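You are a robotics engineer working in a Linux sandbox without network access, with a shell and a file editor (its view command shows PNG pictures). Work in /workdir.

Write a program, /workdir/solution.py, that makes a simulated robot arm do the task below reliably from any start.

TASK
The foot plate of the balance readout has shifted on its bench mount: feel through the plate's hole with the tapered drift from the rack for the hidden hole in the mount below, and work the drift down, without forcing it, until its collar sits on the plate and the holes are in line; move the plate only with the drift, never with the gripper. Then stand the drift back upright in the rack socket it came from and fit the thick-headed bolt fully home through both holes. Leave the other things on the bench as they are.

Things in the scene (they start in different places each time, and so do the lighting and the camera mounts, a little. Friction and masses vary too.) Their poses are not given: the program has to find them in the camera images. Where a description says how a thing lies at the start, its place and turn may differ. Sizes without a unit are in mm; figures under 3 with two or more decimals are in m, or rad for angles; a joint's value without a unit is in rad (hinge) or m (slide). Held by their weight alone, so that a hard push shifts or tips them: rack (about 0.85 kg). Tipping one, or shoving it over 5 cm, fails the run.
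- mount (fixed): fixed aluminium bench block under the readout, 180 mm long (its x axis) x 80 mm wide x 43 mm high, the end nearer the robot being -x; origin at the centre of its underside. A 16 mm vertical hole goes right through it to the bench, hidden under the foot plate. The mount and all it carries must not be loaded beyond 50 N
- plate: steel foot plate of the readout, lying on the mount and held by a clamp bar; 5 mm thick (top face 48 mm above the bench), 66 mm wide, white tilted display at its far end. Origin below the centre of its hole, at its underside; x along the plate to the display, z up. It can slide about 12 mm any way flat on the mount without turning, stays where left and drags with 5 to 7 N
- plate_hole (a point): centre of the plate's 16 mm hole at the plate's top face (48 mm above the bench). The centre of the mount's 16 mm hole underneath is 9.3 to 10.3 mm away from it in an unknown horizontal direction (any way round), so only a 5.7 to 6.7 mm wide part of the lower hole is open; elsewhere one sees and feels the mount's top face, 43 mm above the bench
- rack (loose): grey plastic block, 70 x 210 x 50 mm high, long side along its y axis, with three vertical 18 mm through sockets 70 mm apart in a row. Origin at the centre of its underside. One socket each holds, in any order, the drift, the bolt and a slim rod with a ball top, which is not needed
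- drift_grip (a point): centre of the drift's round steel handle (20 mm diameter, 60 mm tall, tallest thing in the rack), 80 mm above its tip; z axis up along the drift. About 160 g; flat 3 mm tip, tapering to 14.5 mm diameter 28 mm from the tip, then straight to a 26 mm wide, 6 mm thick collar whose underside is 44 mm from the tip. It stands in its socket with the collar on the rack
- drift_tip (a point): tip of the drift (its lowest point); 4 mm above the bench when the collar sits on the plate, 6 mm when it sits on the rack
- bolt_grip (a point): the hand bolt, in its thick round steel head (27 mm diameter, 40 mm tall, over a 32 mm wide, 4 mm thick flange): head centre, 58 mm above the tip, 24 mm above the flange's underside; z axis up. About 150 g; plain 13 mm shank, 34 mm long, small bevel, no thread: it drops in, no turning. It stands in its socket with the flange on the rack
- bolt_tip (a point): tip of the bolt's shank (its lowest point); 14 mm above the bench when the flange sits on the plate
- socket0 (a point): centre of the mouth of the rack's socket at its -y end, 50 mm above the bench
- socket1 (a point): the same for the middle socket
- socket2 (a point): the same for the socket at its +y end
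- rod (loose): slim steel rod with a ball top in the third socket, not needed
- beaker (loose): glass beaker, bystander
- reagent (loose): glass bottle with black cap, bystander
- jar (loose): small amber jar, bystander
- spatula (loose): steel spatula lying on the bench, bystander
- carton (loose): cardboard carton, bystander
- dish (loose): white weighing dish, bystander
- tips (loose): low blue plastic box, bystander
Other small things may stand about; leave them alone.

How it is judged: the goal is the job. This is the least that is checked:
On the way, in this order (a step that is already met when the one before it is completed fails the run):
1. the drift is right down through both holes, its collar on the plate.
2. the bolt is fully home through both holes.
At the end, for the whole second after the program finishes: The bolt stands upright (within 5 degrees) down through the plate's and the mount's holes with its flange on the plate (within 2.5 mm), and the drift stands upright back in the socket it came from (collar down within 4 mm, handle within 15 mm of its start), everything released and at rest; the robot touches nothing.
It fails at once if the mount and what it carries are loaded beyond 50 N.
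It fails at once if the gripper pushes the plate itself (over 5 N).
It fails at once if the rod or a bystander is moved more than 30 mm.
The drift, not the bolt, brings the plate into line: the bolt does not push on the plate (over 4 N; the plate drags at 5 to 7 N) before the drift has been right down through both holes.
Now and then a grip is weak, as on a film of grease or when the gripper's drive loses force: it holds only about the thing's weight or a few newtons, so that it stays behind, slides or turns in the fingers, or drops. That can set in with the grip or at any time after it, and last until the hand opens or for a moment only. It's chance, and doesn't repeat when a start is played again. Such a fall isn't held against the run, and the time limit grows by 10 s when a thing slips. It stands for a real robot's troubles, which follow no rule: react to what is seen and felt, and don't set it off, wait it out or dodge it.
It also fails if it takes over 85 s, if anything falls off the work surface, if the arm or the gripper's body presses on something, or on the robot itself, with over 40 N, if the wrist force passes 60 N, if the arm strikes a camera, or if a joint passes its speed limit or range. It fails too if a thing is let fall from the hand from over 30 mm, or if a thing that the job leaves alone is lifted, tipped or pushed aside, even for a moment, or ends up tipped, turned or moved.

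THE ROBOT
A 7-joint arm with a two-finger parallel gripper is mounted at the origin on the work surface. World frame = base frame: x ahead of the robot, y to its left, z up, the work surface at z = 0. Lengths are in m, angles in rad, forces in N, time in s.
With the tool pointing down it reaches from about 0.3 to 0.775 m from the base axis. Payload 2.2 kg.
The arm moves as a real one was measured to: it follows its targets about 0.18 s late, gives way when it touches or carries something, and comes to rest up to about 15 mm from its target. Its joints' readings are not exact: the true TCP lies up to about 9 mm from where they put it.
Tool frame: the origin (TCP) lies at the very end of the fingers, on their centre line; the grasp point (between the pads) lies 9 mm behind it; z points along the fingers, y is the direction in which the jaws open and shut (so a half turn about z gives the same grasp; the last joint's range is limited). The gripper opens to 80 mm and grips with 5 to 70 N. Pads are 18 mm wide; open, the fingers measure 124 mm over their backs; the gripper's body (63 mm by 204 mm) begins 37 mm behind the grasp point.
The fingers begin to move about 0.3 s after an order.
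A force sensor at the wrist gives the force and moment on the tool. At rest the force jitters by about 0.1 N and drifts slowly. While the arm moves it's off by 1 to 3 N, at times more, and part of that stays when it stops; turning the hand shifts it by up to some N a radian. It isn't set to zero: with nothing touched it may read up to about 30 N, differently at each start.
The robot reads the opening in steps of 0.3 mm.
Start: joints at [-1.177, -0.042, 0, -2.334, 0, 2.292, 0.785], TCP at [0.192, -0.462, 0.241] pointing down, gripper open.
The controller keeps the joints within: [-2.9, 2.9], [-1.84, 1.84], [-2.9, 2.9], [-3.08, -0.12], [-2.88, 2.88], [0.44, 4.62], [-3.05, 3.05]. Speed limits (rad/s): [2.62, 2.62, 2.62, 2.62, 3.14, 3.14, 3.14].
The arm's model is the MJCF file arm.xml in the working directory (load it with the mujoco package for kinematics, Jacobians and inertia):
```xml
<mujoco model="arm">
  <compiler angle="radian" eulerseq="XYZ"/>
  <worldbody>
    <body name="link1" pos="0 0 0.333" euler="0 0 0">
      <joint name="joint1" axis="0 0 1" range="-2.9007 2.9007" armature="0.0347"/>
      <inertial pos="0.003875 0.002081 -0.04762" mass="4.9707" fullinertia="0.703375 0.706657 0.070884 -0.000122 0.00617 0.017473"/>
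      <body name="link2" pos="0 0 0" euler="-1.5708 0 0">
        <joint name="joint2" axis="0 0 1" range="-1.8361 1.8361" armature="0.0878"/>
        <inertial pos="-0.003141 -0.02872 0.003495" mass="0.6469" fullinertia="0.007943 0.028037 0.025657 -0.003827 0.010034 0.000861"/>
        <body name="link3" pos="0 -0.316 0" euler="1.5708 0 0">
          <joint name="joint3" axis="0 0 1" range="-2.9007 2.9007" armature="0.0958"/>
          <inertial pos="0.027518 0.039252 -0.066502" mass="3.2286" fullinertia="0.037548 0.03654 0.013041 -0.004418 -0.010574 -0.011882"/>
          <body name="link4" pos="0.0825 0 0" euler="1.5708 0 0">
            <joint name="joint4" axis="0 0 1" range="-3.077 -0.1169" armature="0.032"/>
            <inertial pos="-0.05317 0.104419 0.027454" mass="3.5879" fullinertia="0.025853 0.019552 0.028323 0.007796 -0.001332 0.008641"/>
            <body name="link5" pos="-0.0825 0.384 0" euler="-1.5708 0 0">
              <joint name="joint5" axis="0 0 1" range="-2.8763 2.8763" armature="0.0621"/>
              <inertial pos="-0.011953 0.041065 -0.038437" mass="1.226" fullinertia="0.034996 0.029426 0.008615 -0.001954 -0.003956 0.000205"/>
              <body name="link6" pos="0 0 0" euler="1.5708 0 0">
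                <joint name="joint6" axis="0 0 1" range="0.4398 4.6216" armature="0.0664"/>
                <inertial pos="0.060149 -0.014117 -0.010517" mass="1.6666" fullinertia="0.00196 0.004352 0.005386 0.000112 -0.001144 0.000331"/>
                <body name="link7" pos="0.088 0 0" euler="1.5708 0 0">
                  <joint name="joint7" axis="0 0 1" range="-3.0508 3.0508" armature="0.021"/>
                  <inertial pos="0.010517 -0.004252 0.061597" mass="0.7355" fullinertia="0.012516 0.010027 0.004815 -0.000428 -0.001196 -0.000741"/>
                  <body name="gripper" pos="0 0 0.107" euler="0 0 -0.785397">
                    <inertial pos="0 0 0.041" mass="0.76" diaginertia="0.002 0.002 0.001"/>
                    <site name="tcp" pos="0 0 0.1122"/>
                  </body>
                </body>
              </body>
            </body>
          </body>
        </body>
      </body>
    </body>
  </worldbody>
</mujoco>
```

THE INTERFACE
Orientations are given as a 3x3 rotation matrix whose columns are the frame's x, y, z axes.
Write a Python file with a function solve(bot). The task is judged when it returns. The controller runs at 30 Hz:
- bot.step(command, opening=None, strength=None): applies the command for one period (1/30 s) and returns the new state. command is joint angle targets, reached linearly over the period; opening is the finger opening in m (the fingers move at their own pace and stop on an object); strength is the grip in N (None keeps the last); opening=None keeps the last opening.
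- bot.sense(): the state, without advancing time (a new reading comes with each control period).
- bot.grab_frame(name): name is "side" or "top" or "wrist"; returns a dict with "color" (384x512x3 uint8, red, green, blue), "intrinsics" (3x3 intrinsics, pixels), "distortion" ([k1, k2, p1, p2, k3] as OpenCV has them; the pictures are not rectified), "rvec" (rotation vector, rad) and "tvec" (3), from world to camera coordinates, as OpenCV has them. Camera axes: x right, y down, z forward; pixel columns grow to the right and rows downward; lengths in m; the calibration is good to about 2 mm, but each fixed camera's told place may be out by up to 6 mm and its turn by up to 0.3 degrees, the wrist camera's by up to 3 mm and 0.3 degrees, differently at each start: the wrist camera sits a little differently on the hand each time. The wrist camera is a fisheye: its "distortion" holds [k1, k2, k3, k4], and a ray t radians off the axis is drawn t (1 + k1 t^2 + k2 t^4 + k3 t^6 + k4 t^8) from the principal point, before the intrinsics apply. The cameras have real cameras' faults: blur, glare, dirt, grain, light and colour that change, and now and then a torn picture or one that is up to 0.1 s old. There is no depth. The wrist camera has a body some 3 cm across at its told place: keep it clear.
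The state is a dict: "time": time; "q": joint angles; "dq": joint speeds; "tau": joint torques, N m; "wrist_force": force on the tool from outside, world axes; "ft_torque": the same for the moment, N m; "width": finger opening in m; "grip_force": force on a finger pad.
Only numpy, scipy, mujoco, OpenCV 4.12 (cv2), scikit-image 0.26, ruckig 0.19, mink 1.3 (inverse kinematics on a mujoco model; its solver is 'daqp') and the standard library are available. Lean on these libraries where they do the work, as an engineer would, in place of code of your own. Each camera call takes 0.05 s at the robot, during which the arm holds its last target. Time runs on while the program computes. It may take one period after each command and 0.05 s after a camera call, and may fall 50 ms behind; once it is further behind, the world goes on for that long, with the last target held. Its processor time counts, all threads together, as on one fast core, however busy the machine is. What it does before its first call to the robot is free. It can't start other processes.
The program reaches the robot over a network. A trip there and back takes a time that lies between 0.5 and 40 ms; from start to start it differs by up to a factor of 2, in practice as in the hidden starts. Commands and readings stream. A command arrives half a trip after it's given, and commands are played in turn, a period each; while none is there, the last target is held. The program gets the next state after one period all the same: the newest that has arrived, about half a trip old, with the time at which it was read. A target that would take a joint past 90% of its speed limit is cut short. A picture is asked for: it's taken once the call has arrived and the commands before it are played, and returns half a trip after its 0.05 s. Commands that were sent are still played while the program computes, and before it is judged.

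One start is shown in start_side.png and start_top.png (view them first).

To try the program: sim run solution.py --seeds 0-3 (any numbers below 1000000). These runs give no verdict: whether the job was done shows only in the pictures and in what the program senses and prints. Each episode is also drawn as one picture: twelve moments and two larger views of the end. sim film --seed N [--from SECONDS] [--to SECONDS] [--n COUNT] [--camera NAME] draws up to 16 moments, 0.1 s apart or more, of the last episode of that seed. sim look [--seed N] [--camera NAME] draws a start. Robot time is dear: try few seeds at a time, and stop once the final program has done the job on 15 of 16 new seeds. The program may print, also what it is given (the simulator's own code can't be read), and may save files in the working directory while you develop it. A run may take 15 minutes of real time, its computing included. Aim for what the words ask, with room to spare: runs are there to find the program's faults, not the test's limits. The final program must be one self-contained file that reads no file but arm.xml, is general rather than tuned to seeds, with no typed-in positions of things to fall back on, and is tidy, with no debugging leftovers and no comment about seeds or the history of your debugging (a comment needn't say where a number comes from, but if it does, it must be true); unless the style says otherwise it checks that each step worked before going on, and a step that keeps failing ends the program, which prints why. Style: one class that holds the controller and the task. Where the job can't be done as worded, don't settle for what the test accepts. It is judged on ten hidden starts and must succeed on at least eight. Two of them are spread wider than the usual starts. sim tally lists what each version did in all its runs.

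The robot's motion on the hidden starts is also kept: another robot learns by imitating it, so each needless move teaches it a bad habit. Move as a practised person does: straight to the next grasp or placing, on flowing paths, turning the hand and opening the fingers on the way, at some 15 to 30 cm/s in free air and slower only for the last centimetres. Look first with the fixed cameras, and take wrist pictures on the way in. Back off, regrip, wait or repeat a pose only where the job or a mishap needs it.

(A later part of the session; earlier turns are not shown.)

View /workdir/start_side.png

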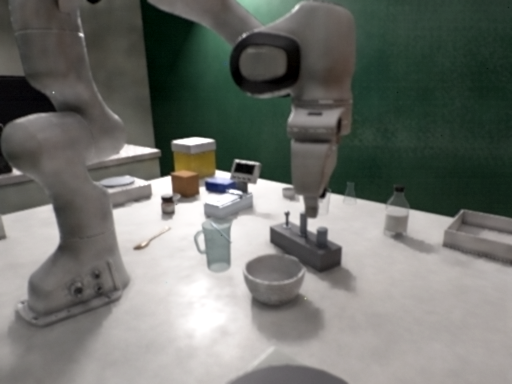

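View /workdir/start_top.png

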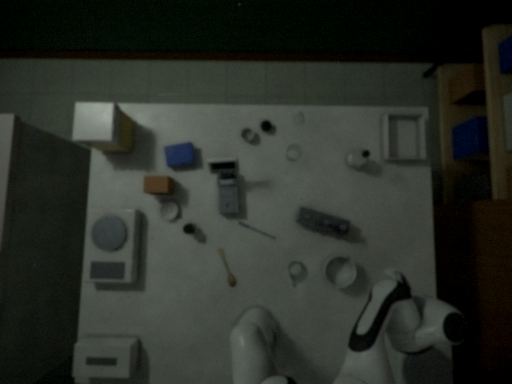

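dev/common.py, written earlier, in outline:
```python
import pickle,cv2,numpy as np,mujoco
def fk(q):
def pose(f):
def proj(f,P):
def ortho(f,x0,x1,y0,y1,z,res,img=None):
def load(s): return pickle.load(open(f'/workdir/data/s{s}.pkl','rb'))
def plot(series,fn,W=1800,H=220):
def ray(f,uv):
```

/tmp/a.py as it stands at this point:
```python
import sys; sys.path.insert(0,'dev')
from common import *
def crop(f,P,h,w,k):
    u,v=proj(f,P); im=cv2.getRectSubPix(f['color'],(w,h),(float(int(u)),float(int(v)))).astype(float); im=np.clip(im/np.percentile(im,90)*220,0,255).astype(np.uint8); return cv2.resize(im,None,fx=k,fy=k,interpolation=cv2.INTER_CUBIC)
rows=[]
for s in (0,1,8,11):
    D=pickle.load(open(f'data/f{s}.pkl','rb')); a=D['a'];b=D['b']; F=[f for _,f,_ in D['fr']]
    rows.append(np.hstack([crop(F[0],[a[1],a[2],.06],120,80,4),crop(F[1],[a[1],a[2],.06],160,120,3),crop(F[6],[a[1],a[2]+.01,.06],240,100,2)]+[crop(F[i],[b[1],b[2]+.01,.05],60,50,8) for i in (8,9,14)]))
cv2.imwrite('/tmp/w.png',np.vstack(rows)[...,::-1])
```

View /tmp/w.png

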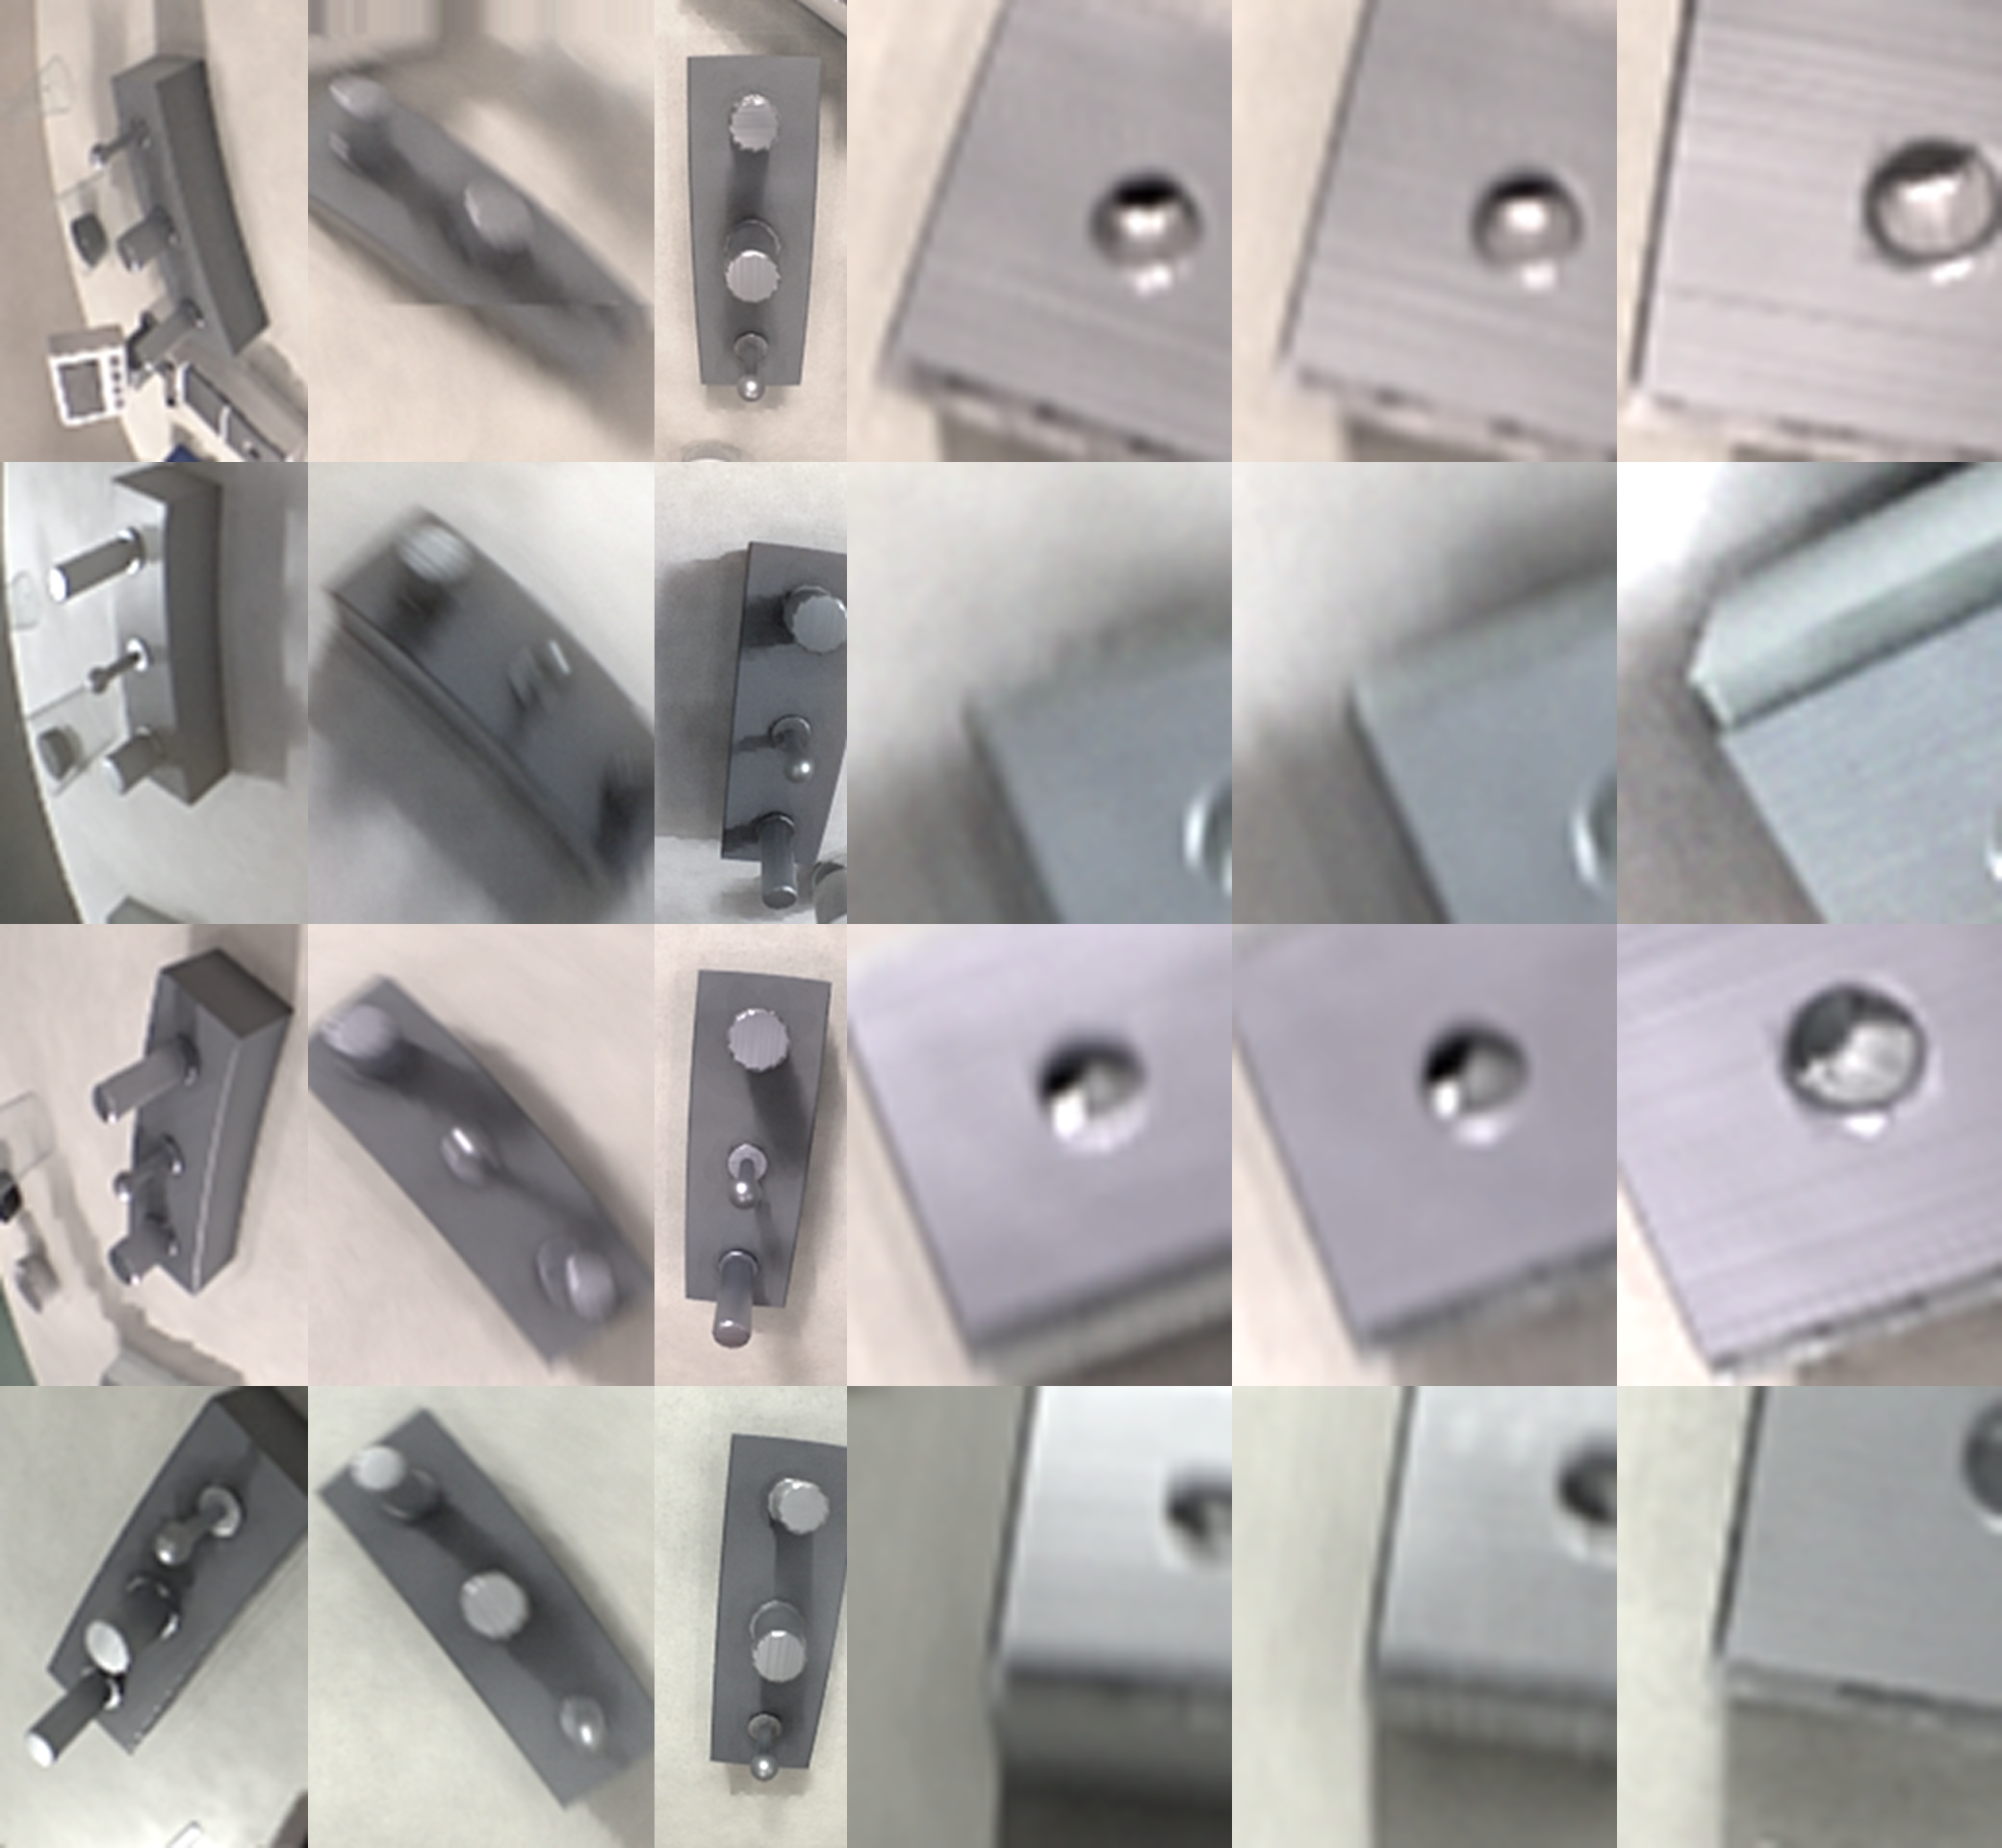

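```bash
cd /workdir; cat > dev/vis.py <<'E'
from common import *
from scipy.stats import qmc, norm
from scipy.spatial.transform import Rotation
DRAWS=norm.ppf(qmc.Halton(4,seed=0).random(2000)).astype(np.float32); DRAWS[0]=0
def mkview(f):
    v=dict(f); v['eye'],v['axes']=pose(f)
    g=cv2.cvtColor(f['color'],cv2.COLOR_RGB2GRAY).astype(np.float32); v['shade']=np.log(g+.1*np.median(g[100:280:4,130:380:4])+1)
    v['slope']={}
    for s in (.8,2.):
        b=cv2.GaussianBlur(v['shade'],(0,0),s); G=np.dstack([cv2.Sobel(b,-1,1,0),cv2.Sobel(b,-1,0,1)])/8*max(s*.8,1)
        v['slope'][s]=G
    return v
def line(a,b,dark=0,step=.006):
    a,b=np.array(a,float),np.array(b,float); L=np.linalg.norm(b-a); n=max(2,int(L/step)); u=(np.arange(n)+.5)/n
    return np.c_[a+np.outer(u,b-a),np.tile((b-a)/L,(n,1)),np.full(n,dark)]
def loop(c,dark=0,step=.006): return np.vstack([line(a,b,dark,step) for a,b in zip(c,np.roll(c,-1,0))])
def ring(r,z,n,dark=0):
    a=np.arange(n)*2*np.pi/n; return np.c_[r*np.cos(a),r*np.sin(a),np.full(n,z),-np.sin(a),np.cos(a),0*a,np.full(n,dark)]
def yawR(w): return Rotation.from_rotvec([0,0,w]).as_matrix()
def rack_edges(eye):
    c=np.array([[.035,-.105,0],[.035,.105,0],[-.035,.105,0],[-.035,-.105,0]]); dn=np.array([0,0,-.05]); E=[]
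    for a,b in zip(c,np.roll(c,-1,0)):
        seen=np.cross(b-a,[0,0,1])@(eye-a)>0
        E.append(line(a,b,0 if seen else 1))
        if seen: E+=[line(a+dn,b+dn,1,.01),line(a,a+dn,0,.01),line(b+dn,b,0,.01)]
    return np.vstack(E)
def plate_edges(eye):
    h=.033
    return np.vstack([line([-h,-h,0],[.07,-h,0],0,.005),line([.07,h,0],[-h,h,0],0,.005),line([-h,h,0],[-h,-h,0],0,.004),ring(.0083,0,32,1)])
def place(E,x,turn=yawR):
    R=turn(x[3]); return E[:,:3]@R.T+x[:3],E[:,3:6]@R.T
def hidden(v,P):
    uv=proj(v,P); bad=(uv<4).any(1)|(uv>[507,379]).any(1)
    if len(v['distortion'])==4: bad|=(uv[:,1]>300)|((uv[:,1]>243)&(np.abs(uv[:,0]-256)>55))
    return bad
def strength(g,dark):
    g=np.where(dark,np.maximum(g,0),np.abs(g)); return g/(g+.04)
def linearise(v,model,x):
    E=model((v['eye']-x[:3])@yawR(x[3])); P,T=place(E,x); k=~hidden(v,P); E,P,T=E[k],P[k],T[k]
    uv=proj(v,P); e=1e-4
    t=proj(v,P+e*T)-uv; n=np.c_[-t[:,1],t[:,0]]/(np.linalg.norm(t,axis=1,keepdims=True)+1e-12)
    J=np.stack([(proj(v,place(E,x+dx)[0])-uv)/e for dx in e*np.eye(4)],-1)
    return uv,n,J,E[:,6]>0
def sample(v,s,uv,n):
    uv=uv.astype(np.float32); G=cv2.remap(v['slope'][s],uv,None,cv2.INTER_LINEAR); return G[...,0]*n[:,0]+G[...,1]*n[:,1]
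def fit(v,model,x0,C):
    x=x0.copy(); L=np.linalg.cholesky(C); Ci=np.linalg.inv(C)
    uv,n,J,dark=linearise(v,model,x)
    if len(uv)<15: return x0,C,0
    reach=np.sqrt(np.mean(np.sum((np.einsum('ni,nij->nj',n,J)@L)**2,1)))
    S=L
    for blur,count,goal in [(2.,2000,2.),(.8,500,.7)]:
        if reach<goal: continue
        dx=DRAWS[:count]@S.T; k=slice(None,None,1+len(uv)//120)
        g=sample(v,blur,uv[k]+(dx@J[k].reshape(-1,4).T).reshape(count,-1,2),n[k]); off=x+dx-x0
        sc=strength(g,dark[k]).mean(1)-.004*np.sum(off@Ci*off,1)
        x=x+dx[sc.argmax()]; uv,n,J,dark=linearise(v,model,x)
        H=np.einsum('ni,nij->nj',n,J); S=np.linalg.cholesky(np.linalg.inv(Ci+H.T@H/len(H)/.9**2))
    steps=np.arange(-2,2.01,.25)
    for it in range(3):
        if it==2: uv,n,J,dark=linearise(v,model,x)
        H=np.einsum('ni,nij->nj',n,J)
        g=sample(v,.8,uv+steps[:,None,None]*n,n); g=np.where(dark,np.maximum(g,0),np.abs(g))
        peak=np.zeros_like(g); peak[1:-1]=g[1:-1]*((g[1:-1]>=g[2:])&(g[1:-1]>g[:-2]))
        i=(peak/(1+steps[:,None]**2)).argmax(0); r=steps[i]; top=peak[i,np.arange(len(i))]
        w=top/(top+.04)/(1+(r/.7)**2)**2/1.0**2
        A=Ci+H.T*w@H; dx=np.linalg.solve(A,H.T@(w*r)-Ci@(x-x0)); x=x+dx; uv=uv+J@dx
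    return x,np.linalg.inv(A),strength(sample(v,.8,uv,n),dark).mean()
def draw(v,model,x,k=3,size=(200,200),P0=None):
    uv=linearise(v,model,x)[0]; im=v['color'].astype(float); im=np.clip(im/np.percentile(im[100:280,130:380],90)*220,0,255).astype(np.uint8)
    c=np.round(uv.mean(0) if P0 is None else proj(v,P0)); im=cv2.resize(cv2.getRectSubPix(im,size,tuple(c-.5)),None,fx=k,fy=k,interpolation=cv2.INTER_CUBIC)
    for p in (uv-c+np.array(size)/2+.5)*k-.5: cv2.circle(im,tuple((p*16).astype(int)),14,(255,0,0),-1,cv2.LINE_AA,4)
    return im
E
cat > /tmp/a.py <<'E'
import sys,time; sys.path.insert(0,'dev')
from vis import *
rows=[]
for s in (0,1,8,11):
    D=pickle.load(open(f'data/f{s}.pkl','rb')); a=D['a'];b=D['b']; F=[mkview(f) for _,f,_ in D['fr']]; row=[]
    x=np.array([a[1],a[2],.05,a[3]]); C=np.diag([.008,.008,.003,.05])**2; print('seed',s,x)
    for i,v in enumerate([mkview(D['top'][0])]+F[:7]):
        t=time.time(); y,Cy,sc=fit(v,rack_edges,x,C); print(i,y,np.sqrt(np.diag(Cy)),round(sc,2),round(time.time()-t,3))
        if i==0: x=y
        if i in(0,1,7): row.append(draw(v,rack_edges,y,2,(160,240)))
    x=np.array([b[1],b[2],.048,b[3]]); C=np.diag([.008,.014,.003,.08])**2; print(x)
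    for i,v in enumerate(F[8:]):
        y,Cy,sc=fit(v,plate_edges,x,C); print(i,y,np.sqrt(np.diag(Cy)),round(sc,2))
        if i in(1,6): row.append(draw(v,plate_edges,y,4,(130,120)))
    rows.append(np.hstack(row))
cv2.imwrite('/tmp/w.png',np.vstack(rows)[...,::-1])
E
python /tmp/a.py
```

View /tmp/w.png

```text
seed 0 [ 0.6315 -0.1828  0.05    0.2793]
Traceback (most recent call last):
  File "/tmp/a.py", line 8, in <module>
    t=time.time(); y,Cy,sc=fit(v,rack_edges,x,C); print(i,y,np.sqrt(np.diag(Cy)),round(sc,2),round(time.time()-t,3))
                           ~~~^^^^^^^^^^^^^^^^^^
  File "/workdir/dev/vis.py", line 68, in fit
    return x,np.linalg.inv(A),strength(sample(v,.8,uv,n),dark).mean()
                                       ~~~~~~^^^^^^^^^^^
  File "/workdir/dev/vis.py", line 45, in sample
    uv=uv.astype(np.float32); G=cv2.remap(v['slope'][s],uv,None,cv2.INTER_LINEAR); return G[...,0]*n[:,0]+G[...,1]*n[:,1]
                                ~~~~~~~~~^^^^^^^^^^^^^^^^^^^^^^^^^^^^^^^^^^^^^^^^
cv2.error: OpenCV(4.12.0) /io/opencv/modules/imgproc/src/imgwarp.cpp:1821: error: (-215:Assertion failed) ((map1.type() == CV_32FC2 || map1.type() == CV_16SC2) && map2.empty()) || (map1.type() == CV_32FC1 && map2.type() == CV_32FC1) in function 'remap'
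```

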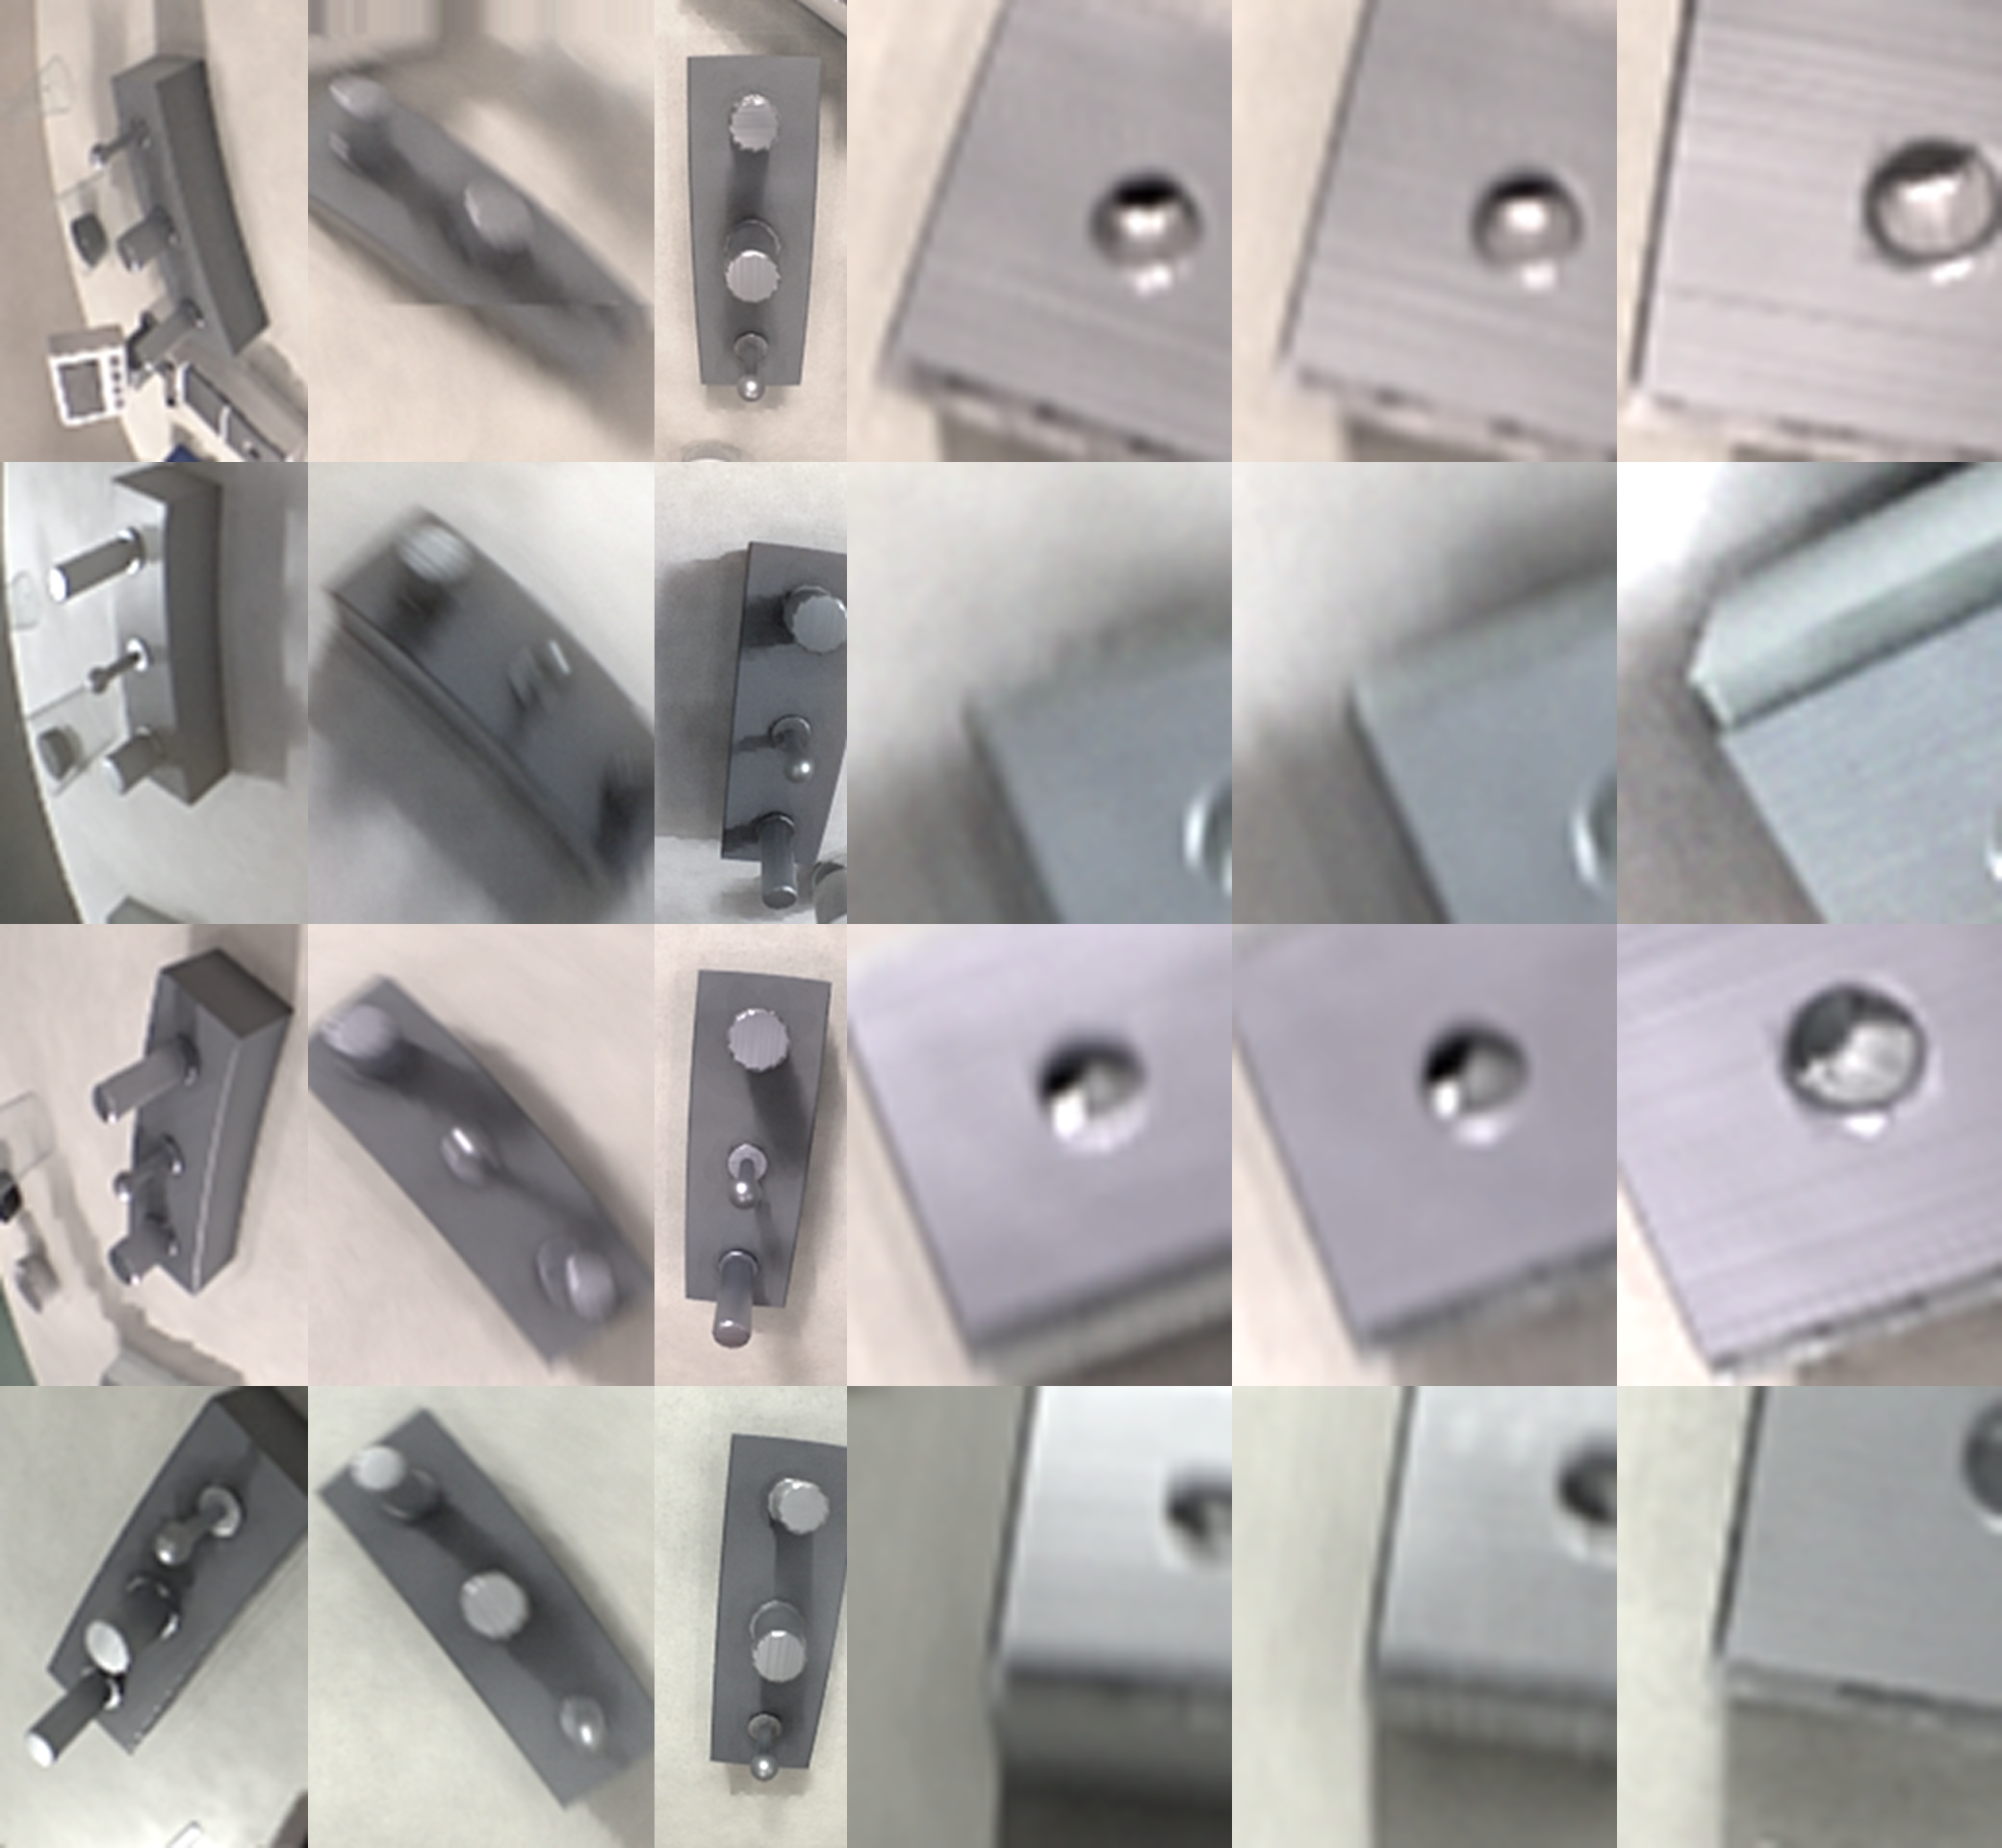

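```bash
cd /workdir; sed -i 's/uv=uv.astype(np.float32); G=/uv=uv.astype(np.float32).reshape(-1,len(n),2); G=/' dev/vis.py; python /tmp/a.py
```

View /tmp/w.png

```text
seed 0 [ 0.6315 -0.1828  0.05    0.2793]
0 [ 0.6311 -0.1809  0.0504  0.2727] [0.0012 0.0025 0.003  0.0133] 0.6 0.005
1 [ 0.6309 -0.1842  0.0489  0.291 ] [0.0025 0.0018 0.0019 0.0117] 0.62 0.008
2 [ 0.6326 -0.1834  0.0497  0.2907] [0.0008 0.0012 0.002  0.008 ] 0.38 0.008
3 [ 0.6326 -0.1855  0.0555  0.2584] [0.0004 0.0008 0.0013 0.0041] 0.53 0.008
4 [ 0.6344 -0.1845  0.0556  0.266 ] [0.0003 0.0008 0.0012 0.0038] 0.65 0.007
5 [ 0.6345 -0.1834  0.0559  0.2701] [0.0002 0.0005 0.0009 0.0035] 0.68 0.007
6 [ 0.6344 -0.1826  0.0562  0.2714] [0.0002 0.0005 0.0008 0.0033] 0.68 0.007
7 [ 0.6344 -0.1826  0.0562  0.271 ] [0.0002 0.0005 0.0007 0.0032] 0.7 0.008
[ 0.5653  0.0188  0.048  -0.2094]
0 [ 0.581   0.0301  0.0499 -0.3433] [0.0005 0.0004 0.0023 0.0125] 0.58
1 [ 0.5799  0.0301  0.0491 -0.3464] [0.0005 0.0005 0.0024 0.0133] 0.52
2 [ 0.5812  0.0281  0.0463 -0.3446] [0.0004 0.0006 0.0021 0.0112] 0.55
3 [ 0.5809  0.0281  0.0465 -0.3444] [0.0004 0.0007 0.0022 0.0119] 0.55
4 [ 0.5799  0.0318  0.0488 -0.3349] [0.0004 0.0006 0.0019 0.0109] 0.59
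5 [ 0.5809  0.0296  0.0488 -0.3183] [0.0004 0.0006 0.0018 0.0107] 0.56
6 [ 0.58    0.029   0.0477 -0.3498] [0.0003 0.0005 0.0013 0.0077] 0.6
7 [ 0.5809  0.0299  0.0492 -0.318 ] [0.0004 0.0006 0.0016 0.0119] 0.57
8 [ 0.58    0.029   0.0478 -0.3486] [0.0003 0.0005 0.0013 0.0077] 0.61
9 [ 0.58    0.0292  0.048  -0.3481] [0.0003 0.0005 0.0012 0.0074] 0.6
10 [ 0.5798  0.0296  0.0484 -0.3497] [0.0003 0.0004 0.001  0.0065] 0.61
seed 1 [ 0.5758 -0.2519  0.05    0.1396]
0 [ 0.5845 -0.244   0.0499  0.1336] [0.0013 0.0014 0.0029 0.0146] 0.54 0.004
1 [ 0.6038 -0.2636  0.0493  0.0686] [0.0023 0.0014 0.0018 0.0112] 0.65 0.008
2 [ 0.6009 -0.2599  0.0524  0.0641] [0.0007 0.0009 0.0016 0.0069] 0.48 0.007
3 [ 0.602  -0.2656  0.0509  0.0453] [0.0005 0.0006 0.0016 0.0062] 0.51 0.007
4 [ 0.601  -0.2657  0.0542  0.0326] [0.0003 0.0005 0.0016 0.0044] 0.65 0.008
5 [ 0.6016 -0.265   0.0539  0.0409] [0.0003 0.0004 0.0016 0.0041] 0.73 0.008
6 [ 0.6014 -0.2643  0.053   0.0409] [0.0003 0.0004 0.0017 0.0042] 0.69 0.007
7 [ 0.601  -0.2504  0.0551  0.041 ] [0.0003 0.0011 0.001  0.0036] 0.6 0.009
[0.6059 0.1386 0.048  0.2793]
0 [0.5995 0.107  0.0485 0.2969] [0.0007 0.0006 0.0025 0.0188] 0.31
1 [0.596  0.1126 0.0484 0.2585] [0.0006 0.0007 0.0023 0.0173] 0.36
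2 [0.5944 0.1214 0.0482 0.3025] [0.0008 0.0008 0.0024 0.0131] 0.41
3 [0.5916 0.1289 0.0479 0.2976] [0.0008 0.0009 0.0025 0.0148] 0.41
4 [0.5917 0.1269 0.0486 0.2801] [0.0008 0.001  0.0022 0.0151] 0.43
5 [0.5914 0.1305 0.0488 0.3141] [0.0009 0.0011 0.002  0.0122] 0.4
6 [0.5906 0.1281 0.047  0.2855] [0.0008 0.001  0.002  0.0126] 0.37
7 [0.5942 0.1331 0.048  0.2959] [0.0007 0.0008 0.0018 0.0105] 0.37
8 [0.5936 0.1331 0.0479 0.2907] [0.0008 0.0008 0.0017 0.0102] 0.39
9 [0.5894 0.131  0.0483 0.3068] [0.0008 0.001  0.0017 0.0121] 0.38
10 [0.5956 0.1103 0.0513 0.3247] [0.0006 0.0013 0.0019 0.0139] 0.34
seed 8 [ 0.5193 -0.2653  0.05   -0.1396]
0 [ 0.5115 -0.2608  0.0497 -0.1909] [0.0007 0.0015 0.0029 0.0098] 0.76 0.004
1 [ 0.5137 -0.2637  0.0498 -0.2254] [0.0018 0.0013 0.002  0.0066] 0.67 0.009
2 [ 0.5159 -0.262   0.0523 -0.2168] [0.0004 0.0011 0.0016 0.0053] 0.61 0.007
3 [ 0.5164 -0.2633  0.0538 -0.2234] [0.0003 0.0005 0.0013 0.0044] 0.59 0.007
4 [ 0.5166 -0.2633  0.0543 -0.233 ] [0.0003 0.0005 0.0011 0.004 ] 0.68 0.008
5 [ 0.5166 -0.2625  0.0551 -0.2337] [0.0002 0.0004 0.0009 0.0035] 0.71 0.008
6 [ 0.5166 -0.2618  0.0553 -0.231 ] [0.0002 0.0003 0.0007 0.003 ] 0.72 0.008
7 [ 0.5164 -0.2618  0.0553 -0.2327] [0.0002 0.0004 0.0007 0.0029] 0.73 0.007
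[0.5225 0.055  0.048  0.3491]
0 [0.5322 0.0788 0.048  0.2055] [0.0004 0.0008 0.0024 0.019 ] 0.54
1 [0.5316 0.0776 0.0479 0.2368] [0.0004 0.0004 0.0024 0.0164] 0.5
2 [0.5308 0.0767 0.0487 0.2287] [0.0005 0.0005 0.0023 0.0149] 0.57
3 [0.5293 0.0772 0.0496 0.1993] [0.0005 0.0006 0.0022 0.0117] 0.59
4 [0.5294 0.0777 0.0509 0.193 ] [0.0004 0.0006 0.0017 0.0096] 0.6
5 [0.5294 0.0786 0.0522 0.1858] [0.0004 0.0005 0.0014 0.0081] 0.62
6 [0.5289 0.0788 0.0521 0.1864] [0.0004 0.0005 0.0012 0.0069] 0.64
7 [0.5287 0.0786 0.052  0.1869] [0.0004 0.0005 0.0012 0.0074] 0.63
8 [0.5288 0.0786 0.052  0.188 ] [0.0004 0.0005 0.0012 0.0072] 0.63
9 [0.5302 0.0781 0.0498 0.3131] [0.0004 0.0006 0.0017 0.0136] 0.45
10 [0.5289 0.0793 0.0527 0.1876] [0.0003 0.0004 0.001  0.0067] 0.64
seed 11 [ 0.3772 -0.3256  0.05   -0.3491]
0 [ 0.3787 -0.3185  0.0499 -0.4121] [0.0008 0.0016 0.0029 0.0083] 0.69 0.01
1 [ 0.3829 -0.3248  0.0514 -0.4418] [0.0008 0.0009 0.0018 0.004 ] 0.77 0.009
2 [ 0.3852 -0.3297  0.0523 -0.4394] [0.0003 0.0006 0.0012 0.0044] 0.69 0.008
3 [ 0.3873 -0.3298  0.0536 -0.4436] [0.0003 0.0004 0.001  0.004 ] 0.75 0.008
4 [ 0.3884 -0.3294  0.0534 -0.446 ] [0.0003 0.0004 0.0009 0.0035] 0.78 0.008
5 [ 0.3886 -0.3288  0.0532 -0.4441] [0.0002 0.0004 0.0009 0.0031] 0.79 0.008
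6 [ 0.3885 -0.3282  0.0534 -0.4436] [0.0002 0.0003 0.0007 0.0028] 0.8 0.007
7 [ 0.3884 -0.3281  0.0533 -0.4448] [0.0002 0.0003 0.0006 0.0027] 0.81 0.008
[ 0.496   0.1727  0.048  -0.0698]
0 [ 0.5093  0.1398  0.0477 -0.1952] [0.0007 0.0009 0.0026 0.0187] 0.46
1 [ 0.5133  0.1513  0.048  -0.1988] [0.0004 0.0006 0.0027 0.0176] 0.39
2 [ 0.5139  0.1609  0.0479 -0.1663] [0.0006 0.0008 0.0026 0.0277] 0.34
3 [ 0.5139  0.1601  0.0485 -0.227 ] [0.0006 0.001  0.0025 0.0184] 0.35
4 [ 0.5127  0.1611  0.0477 -0.159 ] [0.0007 0.0011 0.0026 0.0248] 0.33
5 [ 0.5048  0.1634  0.0478 -0.0492] [0.0008 0.0012 0.0025 0.0228] 0.24
6 [ 0.5134  0.1595  0.047  -0.1322] [0.0006 0.0012 0.0025 0.0225] 0.27
7 [ 0.5134  0.1597  0.0477 -0.1056] [0.0006 0.0011 0.0022 0.0202] 0.26
8 [ 0.5126  0.16    0.0474 -0.1618] [0.0005 0.0012 0.0025 0.0217] 0.27
9 [ 0.5142  0.1604  0.0477 -0.0867] [0.0006 0.001  0.0022 0.0186] 0.28
10 [ 0.4879  0.169   0.0477 -0.0748] [0.0007 0.001  0.002  0.0184] 0.27
```

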